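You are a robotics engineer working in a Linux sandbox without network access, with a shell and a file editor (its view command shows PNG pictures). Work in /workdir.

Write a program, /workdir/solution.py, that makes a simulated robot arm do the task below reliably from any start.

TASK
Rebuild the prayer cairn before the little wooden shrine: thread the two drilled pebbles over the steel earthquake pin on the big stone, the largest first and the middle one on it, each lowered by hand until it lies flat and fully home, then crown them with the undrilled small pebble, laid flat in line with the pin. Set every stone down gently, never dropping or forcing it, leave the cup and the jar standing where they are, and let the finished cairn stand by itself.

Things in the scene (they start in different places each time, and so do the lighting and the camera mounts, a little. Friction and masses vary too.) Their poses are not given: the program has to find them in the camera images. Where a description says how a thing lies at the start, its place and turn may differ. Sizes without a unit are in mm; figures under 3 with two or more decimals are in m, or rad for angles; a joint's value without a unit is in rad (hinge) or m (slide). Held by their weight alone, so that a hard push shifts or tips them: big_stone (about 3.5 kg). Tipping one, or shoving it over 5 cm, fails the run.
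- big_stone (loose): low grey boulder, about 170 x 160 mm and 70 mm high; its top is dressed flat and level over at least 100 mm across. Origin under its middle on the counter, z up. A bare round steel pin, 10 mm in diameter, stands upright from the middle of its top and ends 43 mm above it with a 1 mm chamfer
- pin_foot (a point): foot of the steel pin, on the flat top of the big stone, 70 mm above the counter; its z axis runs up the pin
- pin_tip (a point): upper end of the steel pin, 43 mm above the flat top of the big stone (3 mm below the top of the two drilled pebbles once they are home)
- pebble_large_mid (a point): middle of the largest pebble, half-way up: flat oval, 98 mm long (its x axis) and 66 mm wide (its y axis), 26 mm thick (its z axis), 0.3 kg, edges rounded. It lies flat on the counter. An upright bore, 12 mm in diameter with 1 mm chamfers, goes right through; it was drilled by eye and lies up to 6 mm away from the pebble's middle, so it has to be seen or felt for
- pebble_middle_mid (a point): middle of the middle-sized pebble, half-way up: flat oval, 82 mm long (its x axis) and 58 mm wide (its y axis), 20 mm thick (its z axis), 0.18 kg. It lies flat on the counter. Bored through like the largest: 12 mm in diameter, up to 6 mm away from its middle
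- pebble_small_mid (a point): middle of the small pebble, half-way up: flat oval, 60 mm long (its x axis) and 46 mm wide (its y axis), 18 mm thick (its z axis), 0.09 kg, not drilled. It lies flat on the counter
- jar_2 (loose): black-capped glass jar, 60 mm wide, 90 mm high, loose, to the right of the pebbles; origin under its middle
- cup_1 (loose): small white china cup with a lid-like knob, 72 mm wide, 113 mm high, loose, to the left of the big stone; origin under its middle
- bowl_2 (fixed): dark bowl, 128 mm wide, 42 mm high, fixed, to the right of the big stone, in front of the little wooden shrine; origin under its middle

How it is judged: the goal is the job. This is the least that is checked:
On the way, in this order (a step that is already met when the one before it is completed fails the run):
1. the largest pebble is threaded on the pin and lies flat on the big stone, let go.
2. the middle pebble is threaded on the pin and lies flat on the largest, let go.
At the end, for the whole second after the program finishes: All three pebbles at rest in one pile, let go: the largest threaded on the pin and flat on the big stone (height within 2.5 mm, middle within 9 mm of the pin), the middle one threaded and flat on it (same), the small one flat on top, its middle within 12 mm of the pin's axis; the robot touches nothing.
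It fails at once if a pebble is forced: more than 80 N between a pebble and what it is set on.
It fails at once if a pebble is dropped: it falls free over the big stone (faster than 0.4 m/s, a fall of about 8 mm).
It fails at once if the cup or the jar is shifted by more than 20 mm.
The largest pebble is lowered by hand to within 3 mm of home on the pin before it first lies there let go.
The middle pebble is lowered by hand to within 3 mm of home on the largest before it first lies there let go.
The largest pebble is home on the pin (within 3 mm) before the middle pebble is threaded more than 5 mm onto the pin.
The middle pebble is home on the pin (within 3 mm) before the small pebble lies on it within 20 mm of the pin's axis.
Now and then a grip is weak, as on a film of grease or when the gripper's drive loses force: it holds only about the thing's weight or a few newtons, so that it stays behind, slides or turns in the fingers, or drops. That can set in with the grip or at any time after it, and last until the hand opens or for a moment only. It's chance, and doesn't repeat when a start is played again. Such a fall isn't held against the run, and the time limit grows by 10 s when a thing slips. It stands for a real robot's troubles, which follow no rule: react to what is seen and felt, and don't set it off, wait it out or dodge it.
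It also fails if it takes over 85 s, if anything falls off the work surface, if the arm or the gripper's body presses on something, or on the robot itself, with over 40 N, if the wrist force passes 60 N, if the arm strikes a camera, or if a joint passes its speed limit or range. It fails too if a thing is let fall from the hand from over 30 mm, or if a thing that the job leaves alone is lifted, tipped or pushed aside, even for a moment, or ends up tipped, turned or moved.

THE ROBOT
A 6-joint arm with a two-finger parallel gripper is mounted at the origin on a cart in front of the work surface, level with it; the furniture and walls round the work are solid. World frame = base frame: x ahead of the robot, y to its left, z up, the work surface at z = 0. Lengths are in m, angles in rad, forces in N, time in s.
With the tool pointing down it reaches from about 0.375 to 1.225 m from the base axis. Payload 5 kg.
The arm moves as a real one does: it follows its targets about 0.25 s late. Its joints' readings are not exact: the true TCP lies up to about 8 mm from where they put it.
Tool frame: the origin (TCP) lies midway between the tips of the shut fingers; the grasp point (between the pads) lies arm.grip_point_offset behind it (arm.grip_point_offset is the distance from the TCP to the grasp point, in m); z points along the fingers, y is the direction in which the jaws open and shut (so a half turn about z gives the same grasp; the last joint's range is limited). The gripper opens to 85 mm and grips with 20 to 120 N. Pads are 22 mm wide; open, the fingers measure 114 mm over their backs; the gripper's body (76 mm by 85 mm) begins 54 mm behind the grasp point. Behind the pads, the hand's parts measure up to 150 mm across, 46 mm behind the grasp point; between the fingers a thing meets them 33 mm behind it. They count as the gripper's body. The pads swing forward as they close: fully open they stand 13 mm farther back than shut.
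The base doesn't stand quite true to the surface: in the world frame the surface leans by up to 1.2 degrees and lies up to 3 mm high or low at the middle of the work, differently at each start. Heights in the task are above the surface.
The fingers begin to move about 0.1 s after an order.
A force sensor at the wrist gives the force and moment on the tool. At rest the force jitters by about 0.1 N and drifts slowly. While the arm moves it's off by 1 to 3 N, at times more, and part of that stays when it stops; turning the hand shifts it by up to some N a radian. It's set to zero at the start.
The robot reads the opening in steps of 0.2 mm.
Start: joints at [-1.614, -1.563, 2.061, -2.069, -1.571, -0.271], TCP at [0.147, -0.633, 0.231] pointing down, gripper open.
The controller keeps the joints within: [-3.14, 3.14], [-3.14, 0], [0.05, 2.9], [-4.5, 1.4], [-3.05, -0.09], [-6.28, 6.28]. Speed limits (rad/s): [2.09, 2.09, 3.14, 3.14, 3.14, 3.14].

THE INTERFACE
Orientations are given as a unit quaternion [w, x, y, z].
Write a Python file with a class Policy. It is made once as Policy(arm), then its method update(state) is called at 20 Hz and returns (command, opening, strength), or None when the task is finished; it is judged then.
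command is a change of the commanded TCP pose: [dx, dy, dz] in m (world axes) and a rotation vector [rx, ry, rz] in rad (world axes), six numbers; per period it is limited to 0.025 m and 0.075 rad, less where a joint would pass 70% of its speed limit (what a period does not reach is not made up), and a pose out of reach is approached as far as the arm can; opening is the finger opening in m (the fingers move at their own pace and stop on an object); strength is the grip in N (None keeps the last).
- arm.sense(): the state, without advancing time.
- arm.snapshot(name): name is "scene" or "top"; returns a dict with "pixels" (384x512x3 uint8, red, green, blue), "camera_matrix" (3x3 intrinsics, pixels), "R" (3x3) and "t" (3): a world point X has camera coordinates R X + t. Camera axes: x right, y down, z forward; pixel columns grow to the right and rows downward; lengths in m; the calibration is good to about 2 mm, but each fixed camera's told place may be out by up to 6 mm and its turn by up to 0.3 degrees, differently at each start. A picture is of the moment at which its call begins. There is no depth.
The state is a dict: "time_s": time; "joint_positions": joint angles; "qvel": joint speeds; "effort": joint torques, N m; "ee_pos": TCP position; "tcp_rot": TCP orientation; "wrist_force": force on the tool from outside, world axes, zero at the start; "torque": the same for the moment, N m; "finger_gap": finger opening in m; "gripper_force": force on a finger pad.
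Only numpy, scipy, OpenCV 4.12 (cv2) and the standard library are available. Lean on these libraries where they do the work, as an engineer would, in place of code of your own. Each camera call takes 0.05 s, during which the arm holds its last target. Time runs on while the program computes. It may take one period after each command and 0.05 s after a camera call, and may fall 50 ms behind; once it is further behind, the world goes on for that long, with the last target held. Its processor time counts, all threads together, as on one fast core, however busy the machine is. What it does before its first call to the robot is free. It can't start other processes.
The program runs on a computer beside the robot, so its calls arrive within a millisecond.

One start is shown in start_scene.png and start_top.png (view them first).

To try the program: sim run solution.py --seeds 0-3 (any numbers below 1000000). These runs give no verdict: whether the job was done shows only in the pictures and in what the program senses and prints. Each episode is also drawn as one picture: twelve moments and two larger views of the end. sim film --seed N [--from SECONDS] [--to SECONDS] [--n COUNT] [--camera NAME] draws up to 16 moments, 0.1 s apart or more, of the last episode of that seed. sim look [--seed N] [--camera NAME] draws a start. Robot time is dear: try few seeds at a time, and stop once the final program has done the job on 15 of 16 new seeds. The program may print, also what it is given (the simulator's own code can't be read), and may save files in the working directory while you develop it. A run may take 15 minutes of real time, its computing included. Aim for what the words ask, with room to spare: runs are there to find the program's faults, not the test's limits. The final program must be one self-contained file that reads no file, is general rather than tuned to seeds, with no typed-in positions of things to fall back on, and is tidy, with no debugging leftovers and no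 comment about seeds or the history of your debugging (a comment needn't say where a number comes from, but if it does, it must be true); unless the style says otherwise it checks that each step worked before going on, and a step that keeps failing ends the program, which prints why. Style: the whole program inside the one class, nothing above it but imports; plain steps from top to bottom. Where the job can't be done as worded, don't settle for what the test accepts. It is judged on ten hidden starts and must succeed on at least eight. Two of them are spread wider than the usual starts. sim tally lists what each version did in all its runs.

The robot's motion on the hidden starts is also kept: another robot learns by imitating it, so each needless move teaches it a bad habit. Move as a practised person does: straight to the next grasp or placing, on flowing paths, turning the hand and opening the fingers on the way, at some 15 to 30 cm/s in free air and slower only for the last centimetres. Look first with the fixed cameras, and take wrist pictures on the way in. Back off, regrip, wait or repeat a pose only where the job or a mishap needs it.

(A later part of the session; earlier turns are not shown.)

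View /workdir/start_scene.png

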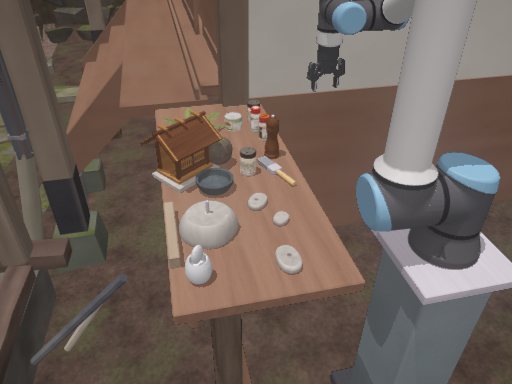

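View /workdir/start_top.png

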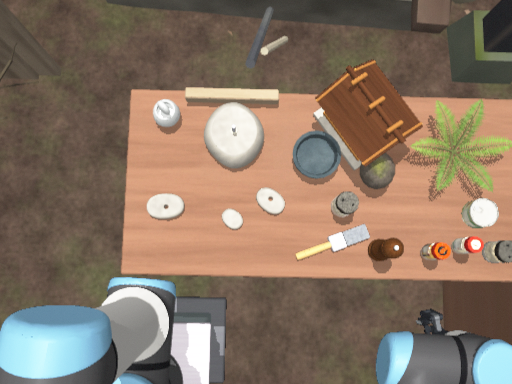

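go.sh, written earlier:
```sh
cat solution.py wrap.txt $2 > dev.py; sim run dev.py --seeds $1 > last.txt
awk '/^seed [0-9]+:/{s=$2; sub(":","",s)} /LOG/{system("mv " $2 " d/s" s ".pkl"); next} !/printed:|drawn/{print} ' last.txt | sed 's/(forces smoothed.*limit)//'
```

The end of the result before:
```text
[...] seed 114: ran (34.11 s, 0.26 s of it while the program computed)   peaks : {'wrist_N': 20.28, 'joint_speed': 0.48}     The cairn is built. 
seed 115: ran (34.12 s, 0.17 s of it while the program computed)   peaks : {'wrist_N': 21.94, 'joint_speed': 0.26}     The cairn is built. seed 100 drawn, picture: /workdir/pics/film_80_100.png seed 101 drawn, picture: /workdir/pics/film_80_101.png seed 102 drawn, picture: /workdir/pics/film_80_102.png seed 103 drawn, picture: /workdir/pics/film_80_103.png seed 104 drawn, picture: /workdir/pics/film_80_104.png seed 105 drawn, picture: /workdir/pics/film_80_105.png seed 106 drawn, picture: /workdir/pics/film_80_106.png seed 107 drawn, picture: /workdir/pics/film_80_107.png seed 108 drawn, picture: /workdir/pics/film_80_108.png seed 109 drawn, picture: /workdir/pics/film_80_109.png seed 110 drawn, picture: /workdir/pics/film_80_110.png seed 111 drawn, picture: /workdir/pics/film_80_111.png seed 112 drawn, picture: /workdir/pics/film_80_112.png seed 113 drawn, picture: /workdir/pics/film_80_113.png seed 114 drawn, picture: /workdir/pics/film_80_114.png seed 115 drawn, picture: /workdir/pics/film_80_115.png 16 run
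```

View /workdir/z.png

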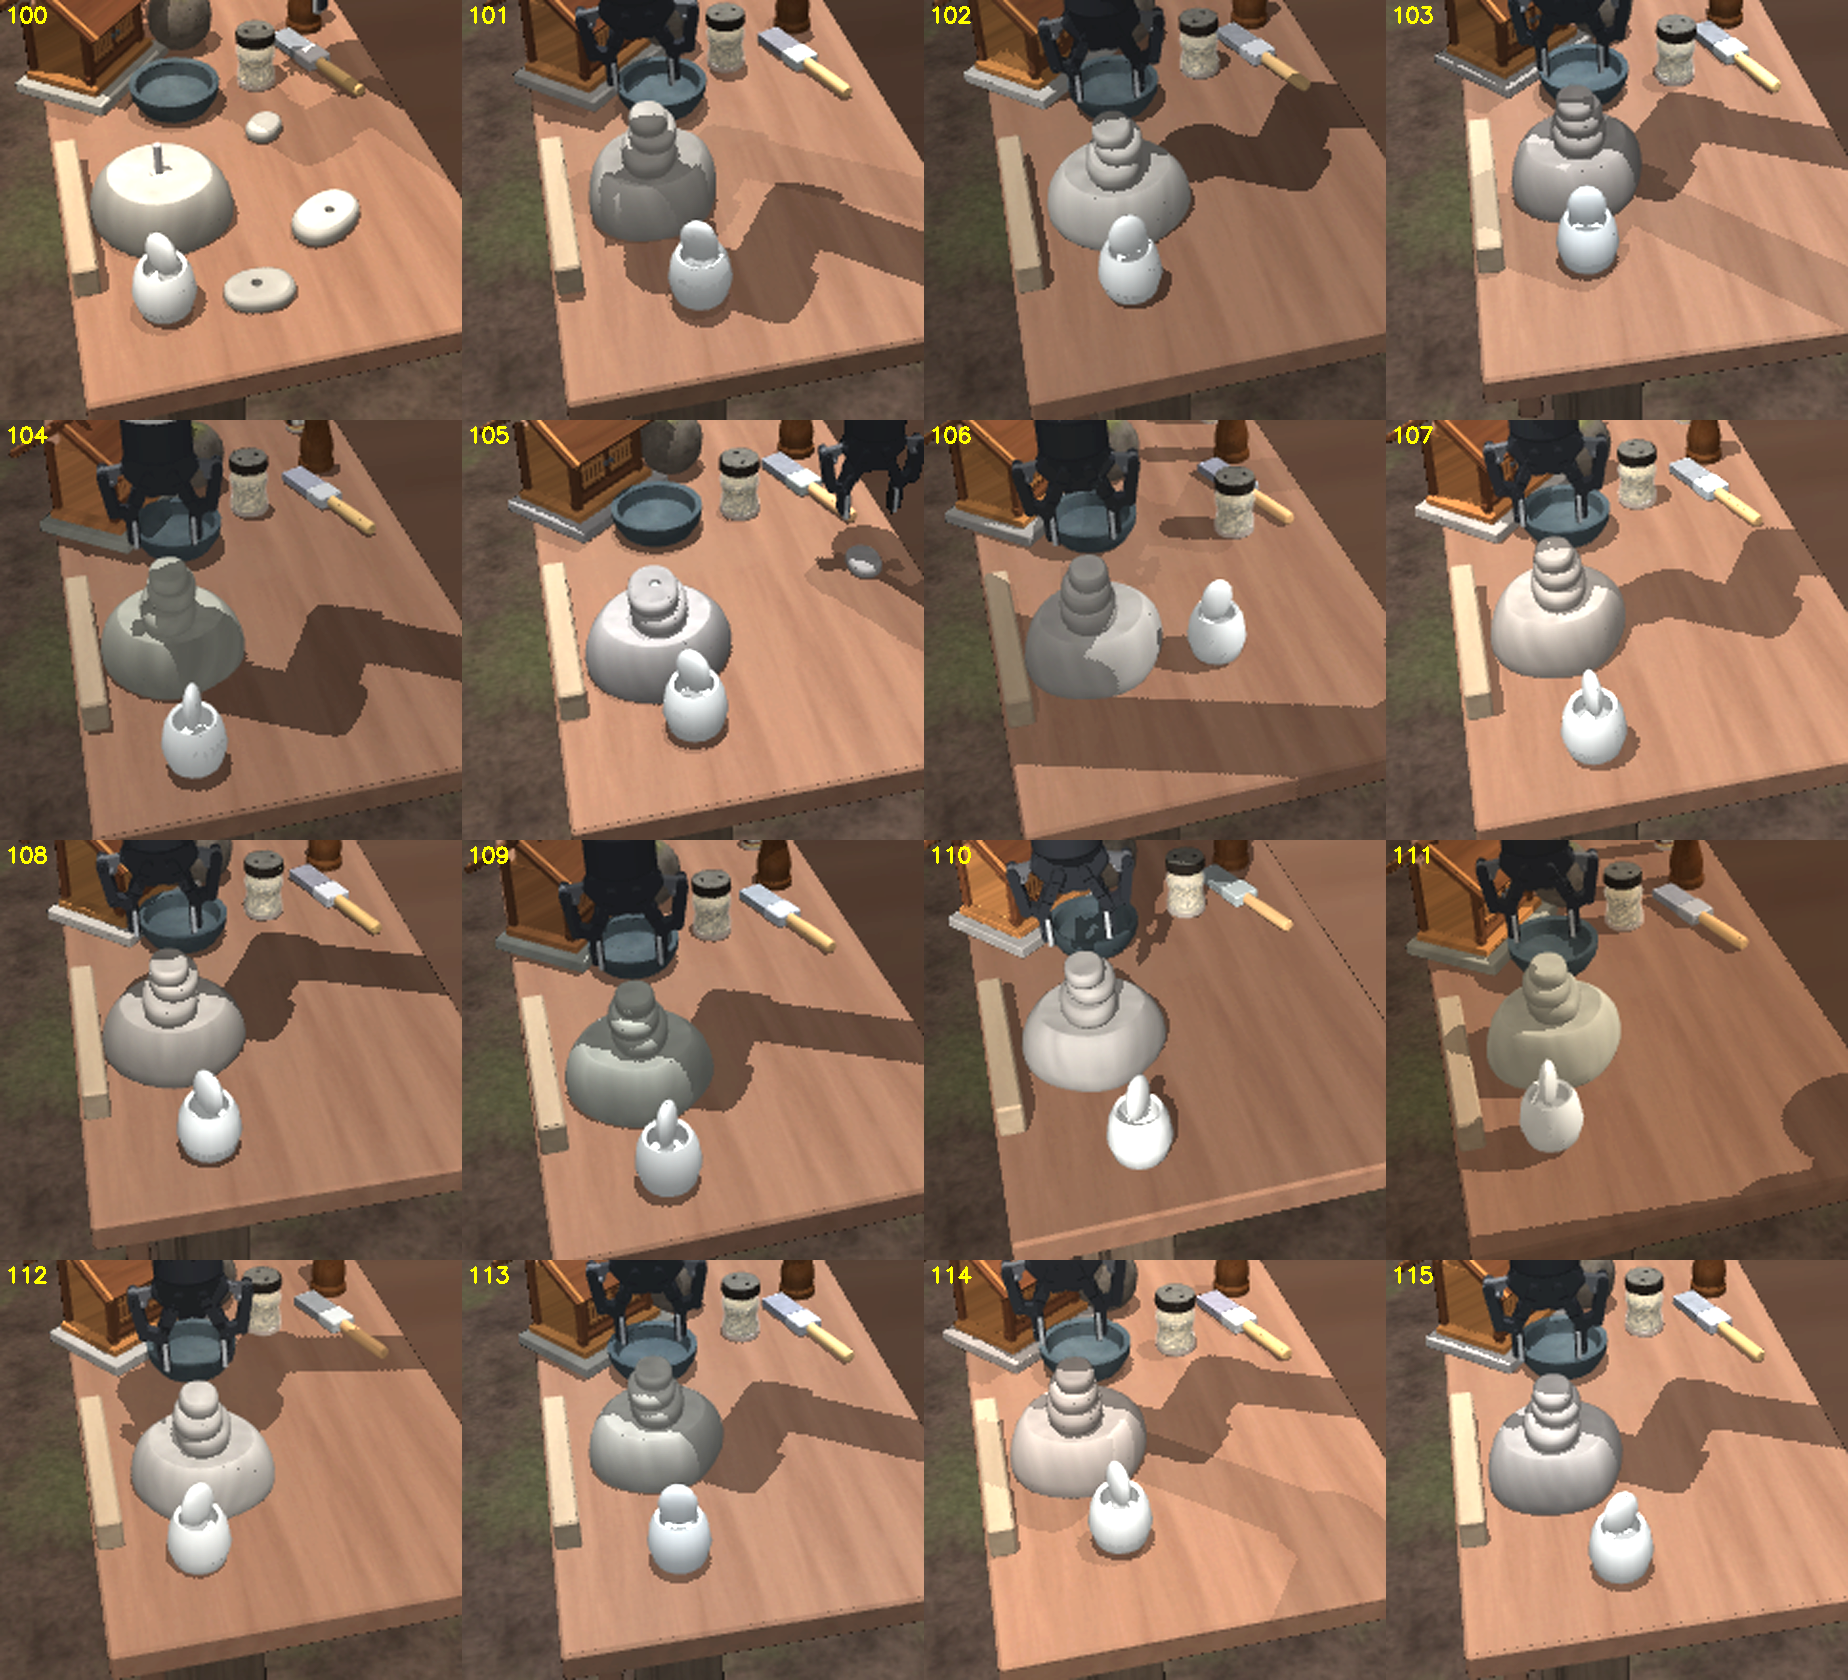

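```bash
cd /workdir; cat > f4.txt <<'E'
_Q = Policy
class Policy(_Q):
    def recover(s, p, w):
        s._p('d', s._d, s._r[1], s.offset * 1e3)
        if not hasattr(s, '_n'): s._n = 0
        if s.state['finger_gap'] > p.width - .005 and s.tcp[2] > .1: raise s.GiveUp('dev')
        return (yield from super().recover(p, w))
E
bash go.sh 100 f4.txt; bash go.sh 105-106 f4.txt; python3 gf.py 100 105 106; python3 v11.py 100 105 106; cp pics/film_80_109.png z2.png
```

View /workdir/z.png

```text
seed 100: ran (9.46 s, 0.11 s of it while the program computed)
  peaks : {'wrist_N': 20.61, 'joint_speed': 0.34}
    0.0 shift [24.4 -7.2  0. ] plane [-0. -0. -0.] pin [ 619.4 -186.2  113. ] [0. 0. 0.]
    6.1 picked largest herr 6.2 gap 64.0 hold [ 3.4 -3.3 -4.7]
    The largest pebble: it has moved in the fingers.
    8.1 d [-8.  17.7] 0.2758967 [-10.1 -10.6   3.4]
    Stopped: dev
1 run
seed 105: ran (31.43 s, 0.08 s of it while the program computed)
  peaks : {'wrist_N': 19.0, 'joint_speed': 0.47}
    0.0 shift [ -8.4 -24.1   0. ] plane [-15.2  -8.2   5.8] pin [ 648.6 -147.1  110.6] [ 0.7 -0.4  0. ]
    5.9 picked largest herr 5.1 gap 64.0 hold [-3.1  3.7 -3.6]
    8.2   corr [2.8 3.1 0. ] hold z -3.6 c 0.43 yaws -0.511 -1.699 q -0.825 -0.506
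    12.9   home err 2.6 complied [ 0.6 -0.5] seen True [0.1 0.9] 0.56
    16.4 picked middle herr 5.1 gap 55.7 hold [ 2.9 -2.7 -7.3]
    18.4   corr [ 1.3 -5.1 -0. ] hold z -7.3 c 0.43 yaws -1.266 -1.699 q -0.637 -0.491
    20.6   contact [-1.  -3.7  8.1] dz -3.6
    23.6   home err -2.1 complied [ 0.4 -3.1] seen True [1.  2.5] 0.53
    27.5 picked small herr 5.1 gap 42.9 hold [ 0.   0.  -8.2]
    The small pebble: it has moved in the fingers.
    30.1 d [ -8.8 -16.3] 0.34353298 [-0.4  3.6 -5. ]
    Stopped: dev
seed 106: ran (34.03 s, 0.08 s of it while the program computed)
  peaks : {'wrist_N': 22.3, 'joint_speed': 0.34}
    0.0 shift [ 4.4 -0.6  0. ] plane [ 8.2  9.4 -2.4] pin [ 645.2 -178.1  114.1] [ 0.2 -0.2  0. ]
    6.8 picked largest herr 1.6 gap 64.0 hold [ 2.3 -3.9 -0.1]
    9.1   corr [1.6 2.4 0. ] hold z -0.1 c 0.50 yaws -0.966 -1.686 q -0.777 -0.518
    13.8   home err 1.6 complied [-0.   1.2] seen True [-0.9  1.2] 0.59
    17.5 picked middle herr 1.6 gap 55.7 hold [ 2.1 -4.5 -3.2]
    19.6   corr [ 1.  -0.3  0. ] hold z -3.2 c 0.48 yaws -0.747 -1.686 q -0.264 -0.506
    23.7   home err -0.8 complied [-0.7  0. ] seen True [-0.9  1.2] 0.56
    27.7 picked small herr 1.6 gap 42.9 hold [ 0.   0.  -4.9]
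    30.3   corr [1.6 2.4 0. ] hold z -4.9 c 0.48 yaws -0.827 -1.686 q -1.025 -0.526
    31.7   home err 1.5 complied [-0.  0.] seen True [ 0.7 -2.1] 0.47
    The cairn is built.
2 run
105 1 ['6.1:39/64.5']
```

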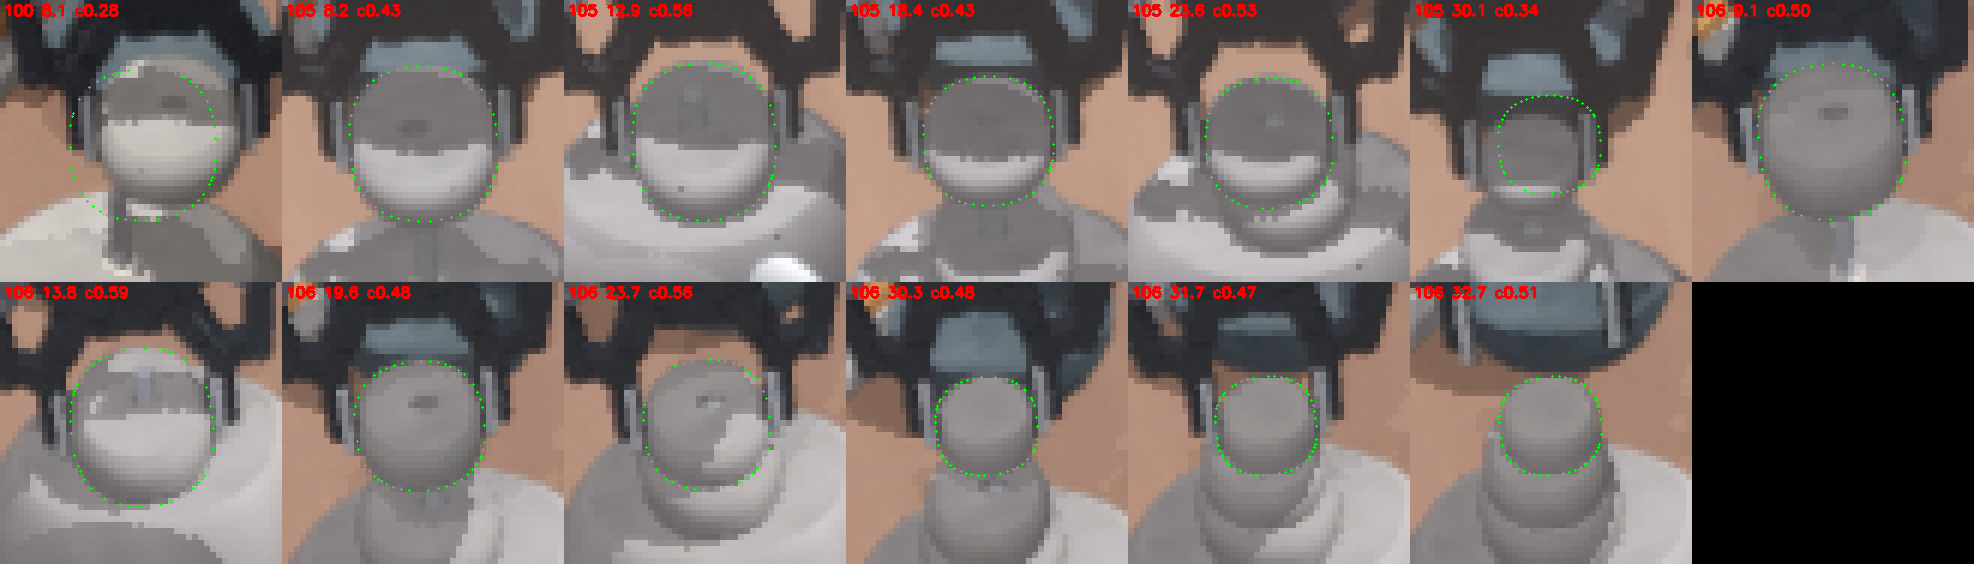

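```bash
cd /workdir; python3 - <<'E'
import pickle
from ld import load
for s in (100,105,106):
    L,P=load(f'd/s{s}.pkl'); d={n:c for _,n,_,c in P[:2]}; d['state']=P[0][2]; pickle.dump(d,open(f'd/gs{s}.pkl','wb'))
    if s==105:
        x=[p for p in P if p[0]=='FIT'][-1]; u,v=x[2][2][0].round().astype(int); print(x[3]['pixels'][v-12:v+10,u-3])
E
python3 v10.py | grep -E "gs10|FAIL"; python3 - <<'E'
import pickle,cv2,numpy as np
d=pickle.load(open('d/gs100.pkl','rb'))
cv2.imwrite('z2.png',np.hstack([cv2.resize(d['top']['pixels'][95:185,170:270,::-1],None,fx=8,fy=8,interpolation=0),cv2.resize(d['scene']['pixels'][175:265,160:260,::-1],None,fx=8,fy=8,interpolation=0)]))
E
```

View /workdir/z2.png

View /workdir/z.png

```text
[[127 140 147]
 [124 137 145]
 [122 133 143]
 [119 130 138]
 [111 123 131]
 [ 67  66  69]
 [ 66  65  68]
 [ 71  70  72]
 [102  98 100]
 [115 111 112]
 [116 111 113]
 [117 113 115]
 [117 112 114]
 [115 110 112]
 [116 112 114]
 [119 114 116]
 [121 115 117]
 [120 115 117]
 [118 114 116]
 [134 130 132]
 [184 180 183]
 [160 156 158]]
gs10 [-2.2  1.2] [-7.1  7. ] [ 636.1 -195.1  112.3] 113.1 [0.71, 0.74, 0.76] [-0.6 -3. ] 1.14 [0.8 0.4] 1.32 0.98 [-3.3  2.9] [-3.   3.6] 0.31
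gs10 [24.4 -7.2] [-0. -0.] [ 619.4 -186.2  113. ] 113.0 [0.19, 0.17, 0.0] [-4.   8.6] 0.86 [-9.  -0.2] 1.33 0.98 [ 3.4 -3.3] [-2.3  3.5] 0.34
gs10 [ -8.4 -24.1] [-15.2  -8.2] [ 648.6 -147.1  110.6] 113.4 [0.8, 0.82, 0.84] [-0.4 -1.4] 0.95 [ 1.2 -5. ] 1.11 0.98 [ 3.1 -3.7] [-2.9  2.7] 0.35
gs10 [ 4.4 -0.6] [8.2 9.4] [ 645.2 -178.1  114.1] 112.9 [0.74, 0.78, 0.78] [-2.  -2.2] 1.36 [-1.6 -0.2] 1.31 0.97 [-2.3  3.9] [-2.1  4.5] 0.32
```

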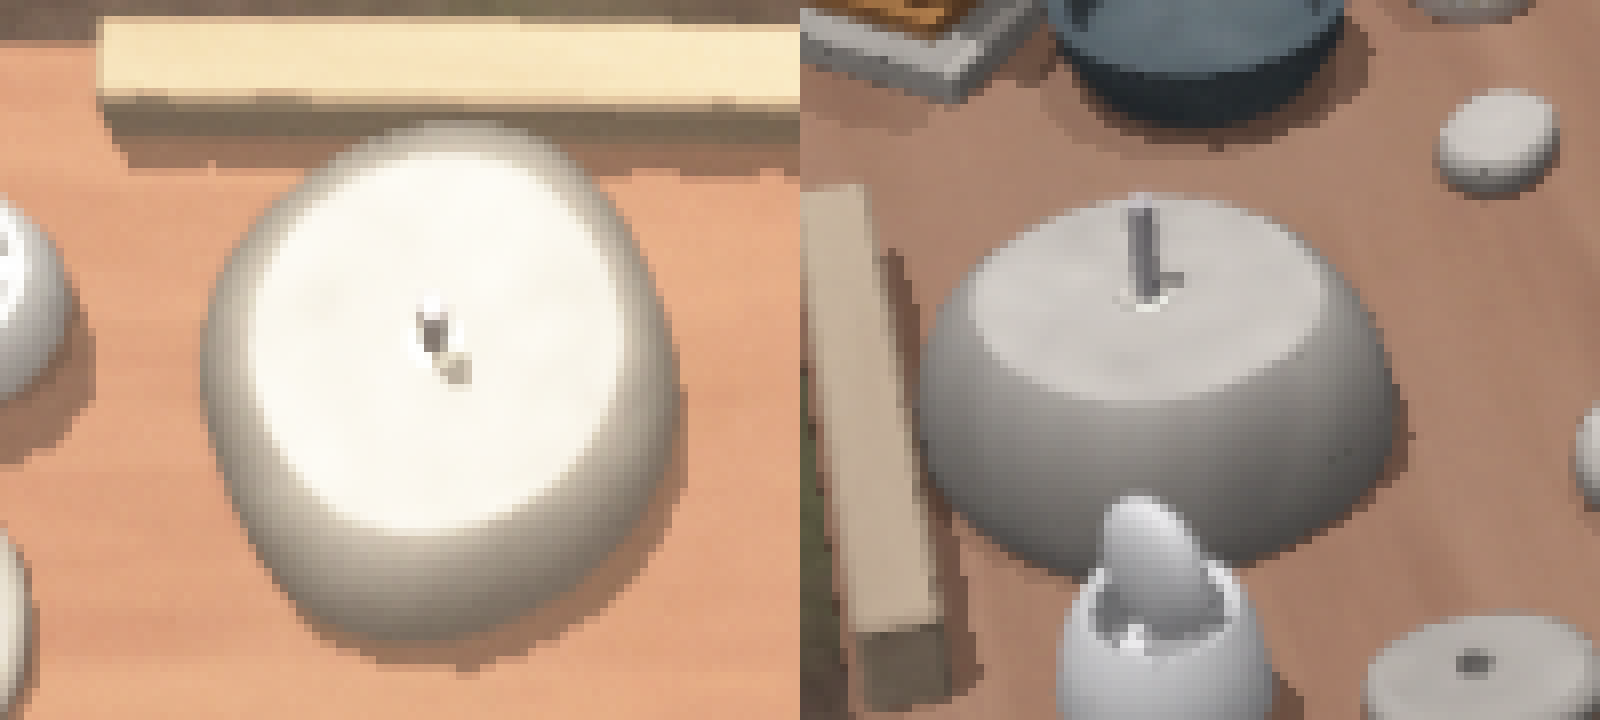

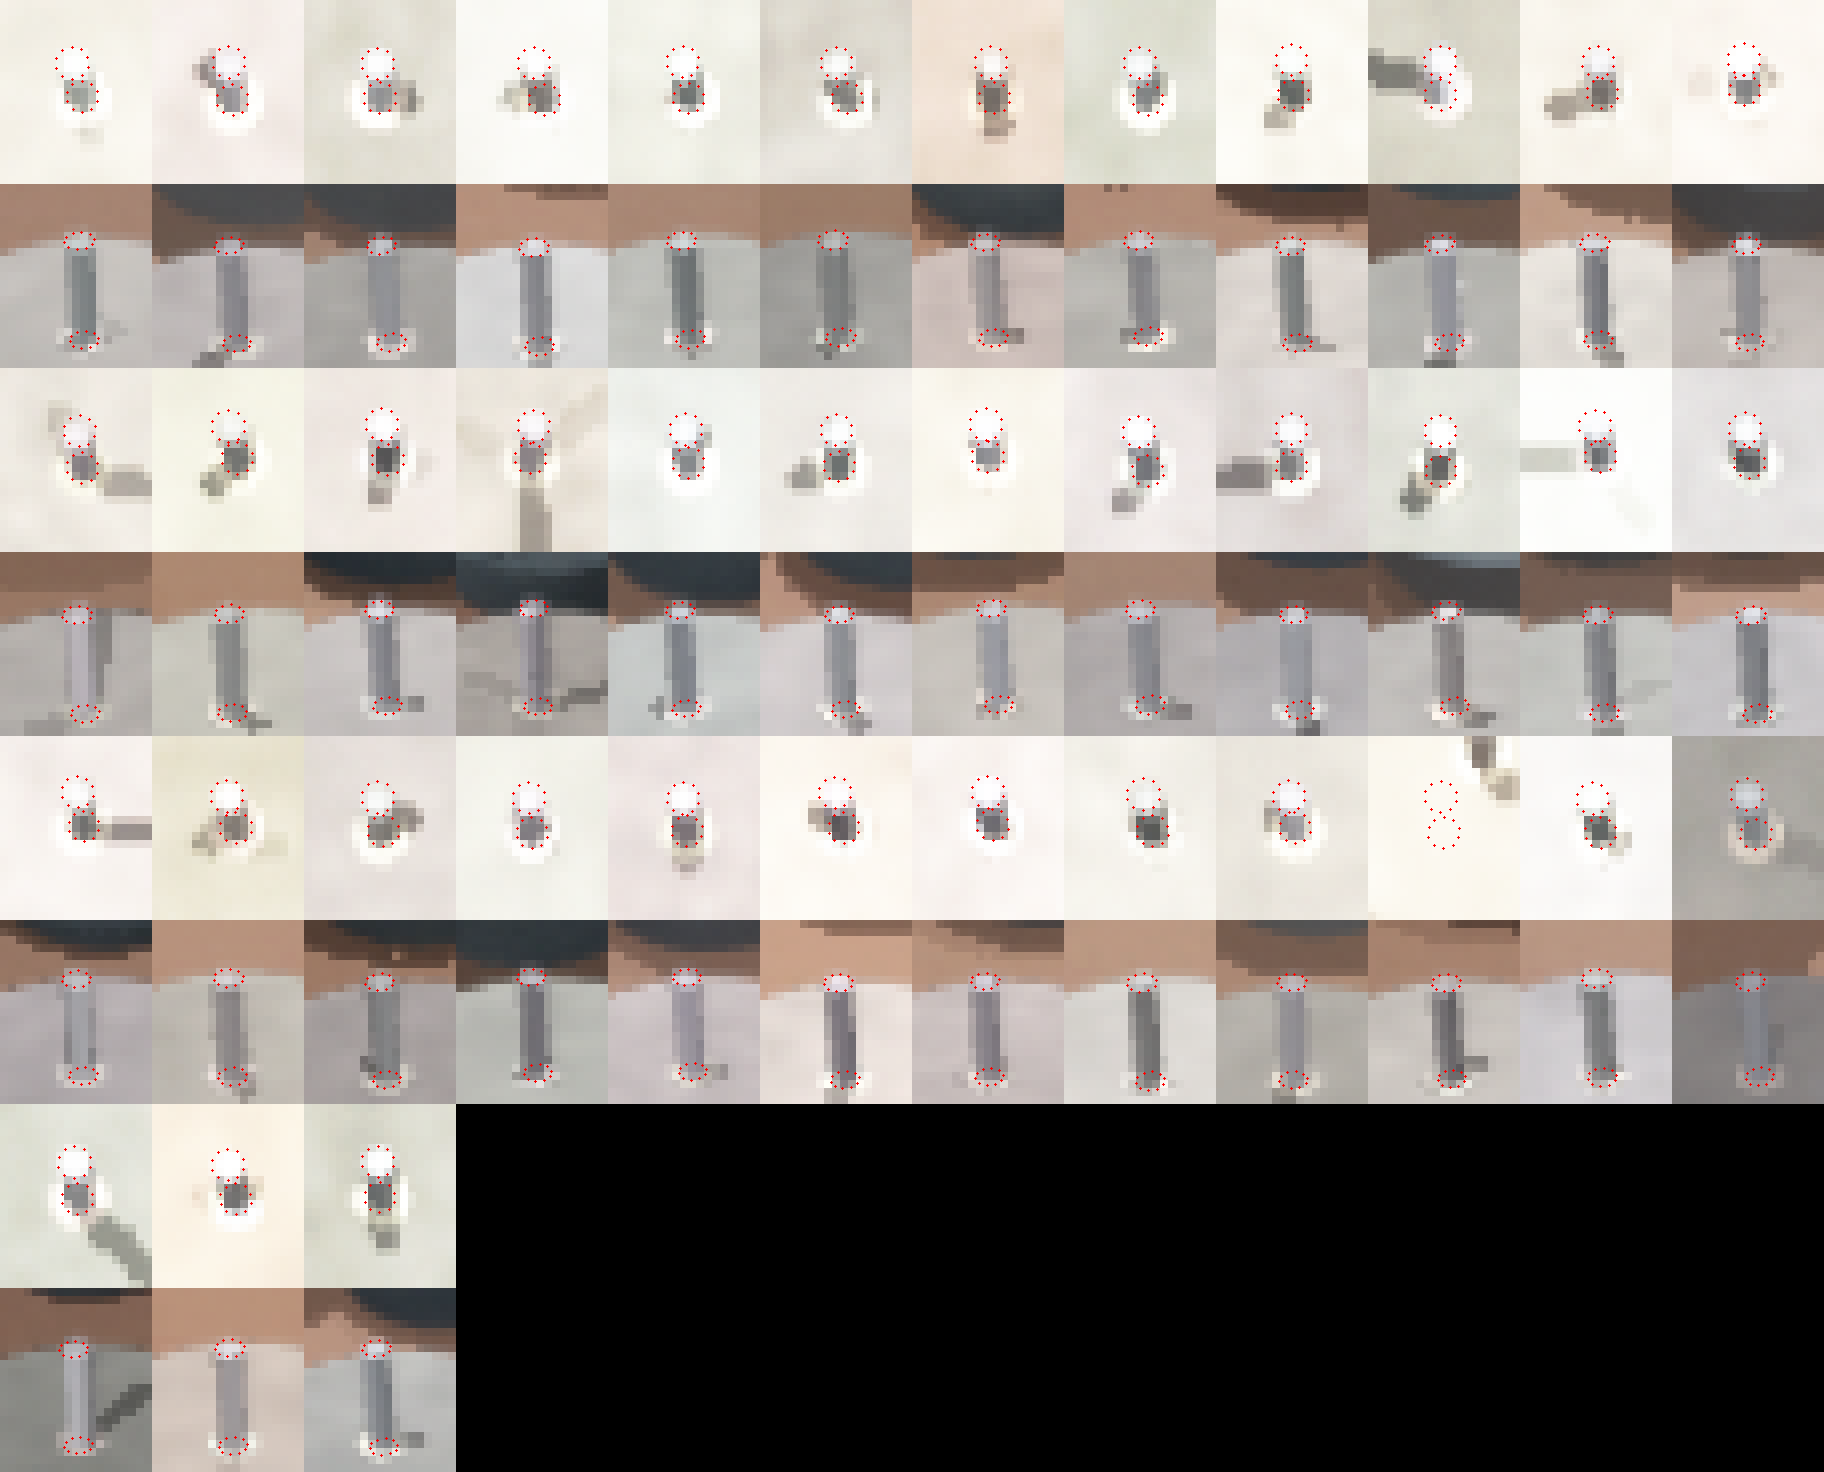

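```bash
cd /workdir; sim run grab.py --seeds 200-239 | tail -1; python3 - <<'E'
from ed import Ed
e=Ed('solution.py'); cut,rep=e.cut,e.rep
cut("    def match(","    def peak(",'''    def match(self, image, template, mask, zoom, faint):
        """Correlation of an enlarged image with a template, blurred as the camera would.

        Places whose contrast is no more than faint are marked down, so that noise cannot win.
        """
        template = cv2.blur(cv2.blur(template.astype(np.float32), (zoom, zoom)), (zoom, zoom))
        weights = (mask / mask.sum()).astype(np.float32)
        template = weights * (template - template[mask].mean()) / template[mask].std()
        image = image - image.mean()
        covariance, mean, square = (
            cv2.matchTemplate(a, b, cv2.TM_CCORR) for a, b in ((image, template), (image, weights), (image**2, weights))
        )
        return covariance / np.sqrt(square - mean**2 + faint**2)

''')
rep("steel, mask, 5)","steel, mask, 5, 0.01)")
rep("shaft, mask, 5) for shade","shaft, mask, 5, 4) for shade")
rep('''        shift, score = self.peak(self.match(self.patch(top.pixels[..., 2], centre, 9, 5), ~spot, surround, 5), 5)
''','''        blue = self.patch(top.pixels[..., 2], centre, 9, 5)
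        shift, score = self.peak(self.match(blue, ~spot, surround, 5, 4), 5)
''')
rep('''        pale = mask[1::3, 1::3] & (cv2.medianBlur(top.pixels[..., 2].copy(), 15) > 140)
''','''        smooth = cv2.medianBlur(top.pixels, 15).astype(np.float32)
        pale = mask[1::3, 1::3] & (smooth[..., 2] > 110) & (self.redness(smooth) > -0.1)
''')
cut("        hue = np.median(self.redness(self.patch","        return centre + shifts",'''        middle = self.patch(view.pixels, centre, 4, 1)
        hue, shaded = np.median(self.redness(middle)), min(np.percentile(middle.mean(axis=2), 25), 115)
        same_hue = np.clip(2 - abs(self.redness(body) - hue) / 0.1, 0, 1)
        pale = np.clip((body.mean(axis=2) / shaded - 0.58) / 0.2, 0, 1)
        scores = (contrast * same_hue * pale).mean(axis=1) * (abs(hue) < 0.25)
        best = np.argmax(scores / (1 + (shifts**2).sum(axis=(1, 2)) / 50))  # the nearer of two like fits
''')
rep("shifts[np.argmax(scores), 0], scores.max()","shifts[best, 0], scores[best]")
rep("self.sag += 0.7 *","self.sag += 0.5 *")
rep('''        if contrast < 0.15 or np.linalg.norm(correction) > 0.007:
            raise self.Mishap("it has moved in the fingers")
        pebble.hold += self.heading(-yaw).apply(correction)
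''','''        if contrast > 0.15 and np.linalg.norm(correction) < 0.007:
            pebble.hold += self.heading(-yaw).apply(correction)
        elif not pebble.doubted:  # if a fresh grip looks wrong too, the picture is at fault and touch must do
            pebble.doubted = True
            raise self.Mishap("it has moved in the fingers")
''')
rep("            pebbles.append(pebble)\n","            pebble.doubted = False\n            pebbles.append(pebble)\n")
E
sed -i 's/^cv2.imwrite/ims=ims[:48]; cv2.imwrite/' v10.py
python3 v10.py > p.txt; grep -c . p.txt; grep FAIL p.txt; python3 - <<'E'
import re,numpy as np
R=[]
for l in open('p.txt'):
    if 'FAIL' in l: continue
    x=np.array(re.findall(r'-?\d+\.\d*',l[5:]),float); R.append(x)
    if x[8:11].min()<.6 or abs(x[11:13]).max()>5 or x[13]<.85 or x[16]<.9: print(l,end='')
R=np.array(R); np.set_printoptions(precision=2,suppress=True,linewidth=200); print(R.min(0));print(R.max(0))
from off import *
import glob,pickle
J=[];B=[]
for f in sorted(glob.glob('d/g*')):
    d=pickle.load(open(f,'rb')); a=Arm([(0,n,d['state'],d[n]) for n in('top','scene')]); p=Policy(a); top=p.picture('top')
    try: pb=p.survey()
    except Exception: continue
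    pk=p.peak; S=[]
    def h(*x): r=pk(*x); S.append(r[1]); return r
    p.peak=h
    for k in p.stone_outlines(top)[1]:
        o=p.oval(top,k,.01); m=np.hypot(o.length-.082,o.width-.058); b=np.median(p.patch(top.pixels[...,2],k.mean(0),6,1))
        if min(np.linalg.norm((o.mid-x.mid)[:2]) for x in pb)<.01: B.append(b)
        elif m<.008 and o.fill>.98: p.find_bore(top,o.mid+.01*p.UP); J.append((m*1e3,b,S[-1]*100))
print(sorted(B)[:6]); print(np.min(J,0),np.max(J,0),len(J))
E
python3 v13.py 2 3 5 6 7 9 10 14 15 16 17 18 19 20 21 22 23 105 106
```

View /workdir/z.png

```text
40 run
79
d/g42_3340.pkl FAIL the largest pebble is not to be seen [(array([-2. , -1.2]), 0.7830564975738525), (array([-3.8, -2.8]), 1.0812225341796875)]
d/g44_3371.pkl FAIL the largest pebble is not to be seen [(array([-0.8, -5.6]), 0.9624298810958862), (array([-1., -1.]), 0.9912536144256592)]
d/g73_3599.pkl FAIL the largest pebble is not to be seen [(array([-0.4, -4.8]), 0.8783307075500488), (array([0.8, 1.8]), 1.2460078001022339)]
g0_8 [-12.5  -2.1] [-2.  11.4] [ 646.2 -218.8  112.4] 112.9 [0.73, 0.75, 0.76] [ 0.  -5.2] 1.06 [ 4.2 -1. ] 1.30 0.97 [-2.9  2.6] [-2.8  3. ] 0.31
g10_ [-1.7  6.6] [ 3.2 24. ] [ 641.3 -168.7  113.9] 112.8 [0.79, 0.79, 0.83] [-1.4 -6.2] 0.87 [1.4 1.2] 1.30 0.98 [ 2.2 -2.9] [ 2.5 -2.9] 0.33
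g12_ [-5.5 -9.2] [5.5 6.5] [ 638.  -154.4  114.2] 113.1 [0.72, 0.77, 0.77] [-1.6 -6.2] 1.05 [ 1.4 -2.8] 1.24 0.96 [ 2.9 -3.3] [ 2.8 -2.1] 0.33
g13_ [10.1 -3.6] [ 1.9 13.7] [ 641.1 -225.1  113.1] 113.0 [0.75, 0.77, 0.78] [-0.2 -5.2] 1.08 [-3.6 -0.2] 1.21 0.97 [-3.1  3. ] [ 3.1 -2.6] 0.33
g1_8 [10.6  1.7] [-12.7  10.2] [ 635.4 -151.5  111. ] 112.9 [0.74, 0.76, 0.78] [-2.8 -5.2] 1.08 [-3.4  1.6] 1.31 0.97 [-3.4  3.8] [ 2.6 -3.5] 0.32
g21_ [-3.9  4. ] [-12.7  -5.6] [ 625.8 -240.8  110.7] 113.0 [0.57, 0.68, 0.63] [ 1.  -4.4] 1.26 [1.8 1.4] 1.16 0.98 [-3.1  2.8] [-2.5  2.6] 0.33
g43_ [-2.9 11.8] [17.1 -1.3] [ 642.7 -208.8  114.9] 113.0 [0.71, 0.58, 0.76] [-0.2 -3.4] 0.99 [2.  1.8] 1.22 0.97 [-3.9  3. ] [-2.4  3. ] 0.32
g46_ [ -2.9 -11.4] [ -4.8 -17.6] [ 630.2 -199.2  111. ] 112.4 [0.69, 0.57, 0.72] [-2.8 -3.4] 1.20 [ 0.4 -1.8] 1.33 0.98 [-2.8  3.8] [-3.   3.2] 0.33
g48_ [-0.3  3.6] [-16.8  -1. ] [ 631.5 -196.3  111.2] 112.8 [0.73, 0.73, 0.47] [-1.4 -5.8] 1.16 [0.  1.2] 1.28 0.98 [-3.   2.5] [-3.1  2.7] 0.23
g52_ [4.  1.7] [10.3 18. ] [ 626.2 -209.1  115. ] 113.2 [0.79, 0.82, 0.83] [ 0.4 -4.8] 0.75 [-0.8  0. ] 1.33 0.96 [-3.2  3.7] [ 2.8 -2.3] 0.21
g58_ [1.  7.4] [-2.2 13.2] [ 639.6 -211.3  113. ] 113.0 [0.65, 0.76, 0.49] [ 2.6 -3.2] 1.05 [0.2 1.6] 1.32 0.97 [-3.5  3. ] [-2.9  2.7] 0.33
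g59_ [0.4 3.3] [13.  14.6] [ 647.3 -224.4  114.7] 113.1 [0.78, 0.81, 0.8] [ 0.4 -4.4] 0.84 [0.2 0.2] 1.29 0.98 [ 3.2 -3.4] [-3.1  3.5] 0.32
g61_ [2.  3.5] [-4.6 -4.4] [ 634.8 -181.1  112.2] 113.0 [0.78, 0.78, 0.8] [-1.8 -5.6] 1.17 [-0.8  1. ] 1.32 0.97 [ 3.  -2.9] [-2.8  2.4] 0.32
g65_ [-11.    1.9] [-8.1 -6. ] [ 651.8 -182.8  111.6] 112.9 [0.73, 0.74, 0.51] [ 0.2 -4.6] 0.83 [3.8 0.4] 1.34 0.97 [-3.2  3.3] [-2.9  3.4] 0.36
g69_ [1.6 2.9] [11.7 13.1] [ 624.9 -193.1  114.7] 112.9 [0.59, 0.69, 0.66] [ 1.  -3.6] 0.96 [-0.2  0.2] 1.31 0.97 [-2.1  3.3] [ 3.6 -2.8] 0.21
g71_ [6.9 7.5] [-8.6 -8.9] [ 635.3 -182.2  111.9] 112.9 [0.75, 0.75, 0.78] [-1.6 -6.2] 1.21 [-1.6  2.4] 1.27 0.97 [-2.9  3. ] [-2.6  3.3] 0.21
g72_ [  6.2 -15. ] [ 9.6 11.2] [ 624.3 -183.8  115.1] 113.2 [0.74, 0.74, 0.7] [-1.4 -5.2] 0.97 [-3.2 -3.4] 1.32 0.98 [ 2.4 -2.3] [ 2.3 -2.7] 0.23
g74_ [-8.9 -7.1] [-10.4   9.8] [ 647.8 -233.8  111. ] 112.9 [0.64, 0.72, 0.72] [ 0.2 -4.2] 0.83 [ 2.8 -1.2] 1.09 0.88 [-3.2  3.4] [-2.6  2.7] 0.22
g76_ [ 6.3 -4.1] [-8.8  0.3] [ 634.3 -229.6  111.7] 113.1 [0.77, 0.78, 0.79] [ 0.  -5.2] 1.25 [-2.2  0. ] 1.16 0.97 [-3.   2.8] [-2.5  3.2] 0.24
g7_9 [-7.3  3.4] [10.2 19.4] [ 643.  -163.9  114.7] 113.2 [0.77, 0.79, 0.8] [-1.4 -5.6] 1.08 [ 3.  -0.2] 1.29 0.97 [ 2.6 -2.4] [-2.9  3. ] 0.23
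gs10 [-0.5  3.9] [-9.5 -8.4] [ 644.5 -198.2  112.1] 113.0 [0.76, 0.77, 0.79] [ 0.  -3.2] 0.78 [0.2 1. ] 1.32 0.98 [ 3.4 -3.3] [-2.3  3.5] 0.23
[ -12.5   -23.8   -16.8   -24.2   619.5  -240.8   110.1   112.4     0.57    0.57    0.47   -2.8    -6.2     0.75   -5.2    -5.      0.94    0.88   -3.9    -3.7    -3.5    -3.5     0.21]
[  14.2    19.4    20.3    27.9   655.3  -147.2   116.4   113.4     0.82    0.84    0.84    2.6    -1.2     1.37    4.2     4.4     1.41    0.98    4.1     3.9     3.6     4.5     0.39]
[np.float32(175.0), np.float32(186.0), np.float32(188.0), np.float32(188.0), np.float32(189.0), np.float32(190.0)]
[  2.9 118.   36.5] [  8.  154.   87.5] 53
2 9.2 [-0.2  0.4] 0.41 0.42
2 19.8 [-0.8  0.4] 0.38 0.42
3 7.8 [-0.2  0. ] 0.48 0.48
3 18.4 [-0.2  0. ] 0.37 0.37
6 8.5 [0.  0.2] 0.65 0.65
7 29.4 [-3.  3.] 0.28 0.30
7 31.4 [ 1.4 -0.2] 0.39 0.44
9 15.0 [ 0.  -0.2] 0.54 0.54
10 8.5 [0.  0.2] 0.62 0.63
10 19.2 [-0.2  0. ] 0.53 0.53
10 30.5 [-0.2 -0.2] 0.41 0.42
10 32.4 [ 0.  -0.2] 0.36 0.36
14 16.7 [ 0.  -0.2] 0.63 0.63
14 23.9 [-0.2  0. ] 0.40 0.41
14 35.9 [-0.2  0. ] 0.48 0.48
15 10.1 [ 0.  -0.4] 0.65 0.67
15 14.9 [0.  0.2] 0.55 0.55
15 30.5 [0.  0.2] 0.61 0.61
16 10.1 [-0.2  0. ] 0.69 0.69
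17 20.1 [0.  0.2] 0.49 0.49
18 9.4 [-0.2  0. ] 0.52 0.52
18 20.4 [0.2 0. ] 0.37 0.37
18 30.8 [0. 0.] 0.29 0.29
18 32.5 [0. 0.] 0.28 0.28
19 9.9 [0.2 0. ] 0.61 0.61
19 14.8 [0.8 1.2] 0.39 0.41
19 26.7 [ 0.  -0.2] 0.40 0.40
20 19.8 [-0.2 -0.2] 0.62 0.62
21 8.8 [ 0.  -0.2] 0.77 0.78
21 19.8 [0.2 0. ] 0.71 0.72
22 8.8 [0.  0.2] 0.59 0.59
22 24.2 [ 0.  -0.2] 0.38 0.39
22 28.7 [0.2 0. ] 0.45 0.45
22 34.8 [0. 0.] 0.29 0.29
23 29.8 [-0.4  0. ] 0.37 0.37
23 31.1 [0.  0.2] 0.34 0.34
23 33.7 [0.  0.2] 0.45 0.45
105 8.2 [ 0.2 -0.2] 0.43 0.43
105 23.6 [ 0.  -0.2] 0.53 0.53
105 30.1 [-2.6  2.8] 0.32 0.34
106 13.8 [-0.2  0. ] 0.59 0.59
```

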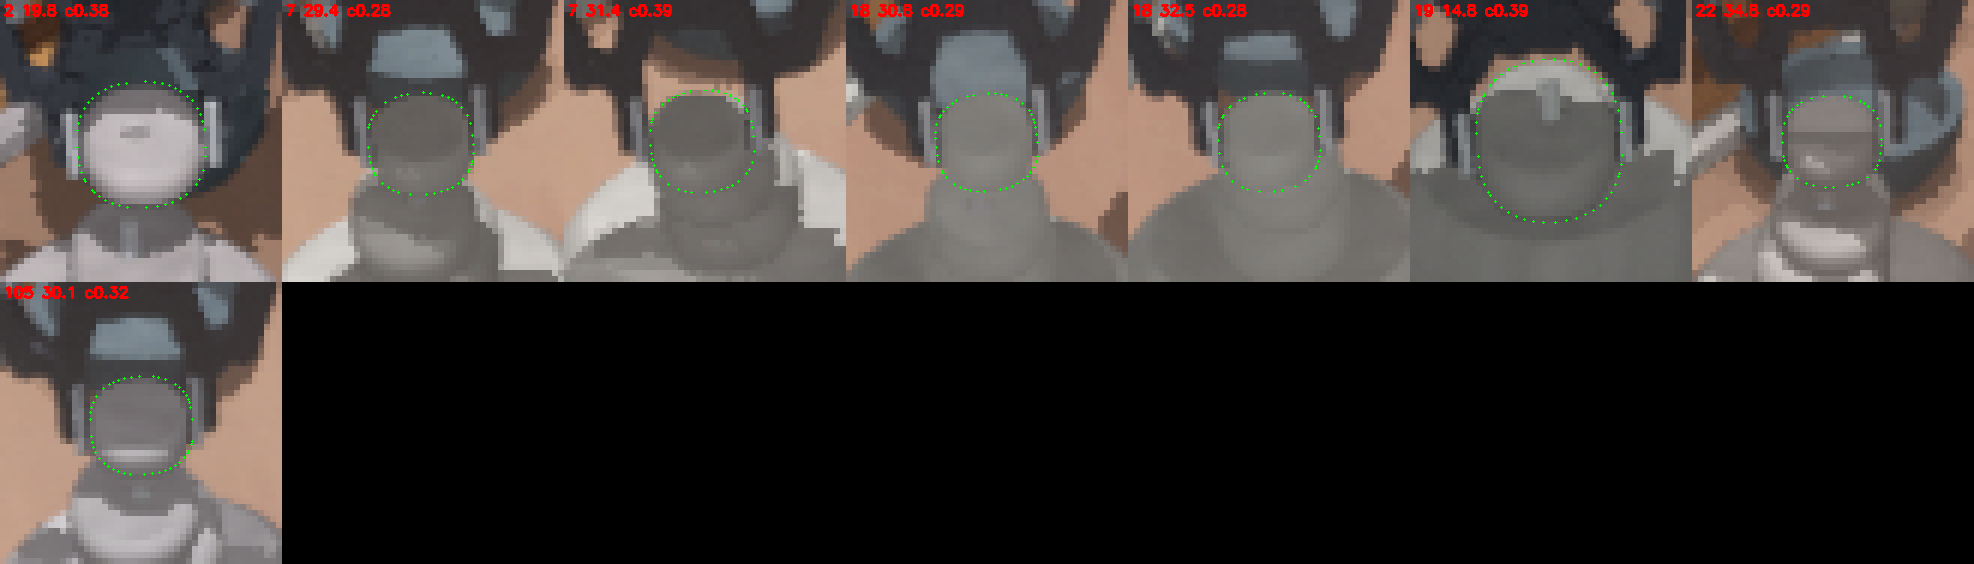

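```bash
cd /workdir; sed -i 's/np.c_\[columns, rows\], self.STONE_HEIGHT)/np.c_[columns, rows], self.STONE_HEIGHT \/ 2)/' solution.py; python3 - <<'E'
from off import *
import glob,pickle
ims=[]
for n in ('42','44','73','74','48','58'):
    f=glob.glob(f'd/g{n}_*')[0]
    d=pickle.load(open(f,'rb')); a=Arm([(0,n,d['state'],d[n]) for n in('top','scene')]); p=Policy(a); top=p.picture('top')
    im=cv2.resize(top.pixels[70:290,110:400,::-1],None,fx=2.2,fy=2.2)
    for k in p.stone_outlines(top)[1]:
        o=p.oval(top,k,.013); cv2.polylines(im,[((k-[110,70]+.5)*2.2).astype(np.int32)],1,(0,255,0))
        if .3<o.mid[0]<.62 and o.length>.085 and o.mid[1]>-.55: print(n,o.mid*1e3,'%.1f %.1f %.3f'%(o.length*1e3,o.width*1e3,o.fill),p.find_bore(top,o.mid+.013*p.UP))
    ims.append(im)
cv2.imwrite('z.png',np.vstack([np.hstack(ims[:3]),np.hstack(ims[3:])]))
E
```

View /workdir/z.png

```text
42 [ 376.5 -506.2   13. ] 122.7 47.8 0.948 None
42 [ 493.3 -230.2   13. ] 99.3 67.0 0.999 [ 0.5 -0.2  0. ]
44 [ 376.3 -512.8   13. ] 123.4 47.7 0.949 None
44 [ 547.2 -115.2   13. ] 100.7 66.9 0.999 [ 0.6 -0.1  0. ]
73 [ 373.1 -508.3   13. ] 160.1 45.3 0.854 None
73 [555.2 -32.6  13. ] 100.4 69.0 0.999 [ 0.6 -0.   0. ]
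74 [ 367.6 -259.9   13. ] 99.5 66.5 0.999 [ 0.4 -0.3  0. ]
74 [ 384.4 -513.5   13. ] 121.7 46.7 0.950 None
48 [ 374.6 -520.3   13. ] 122.5 47.2 0.948 None
48 [482.1 -72.3  13. ] 99.2 67.2 0.999 [ 0.5 -0.1  0. ]
58 [ 375.8 -508.6   13. ] 120.7 47.0 0.951 None
58 [ 403.4 -171.5   13. ] 97.3 65.4 0.999 [ 0.4 -0.2  0. ]
```

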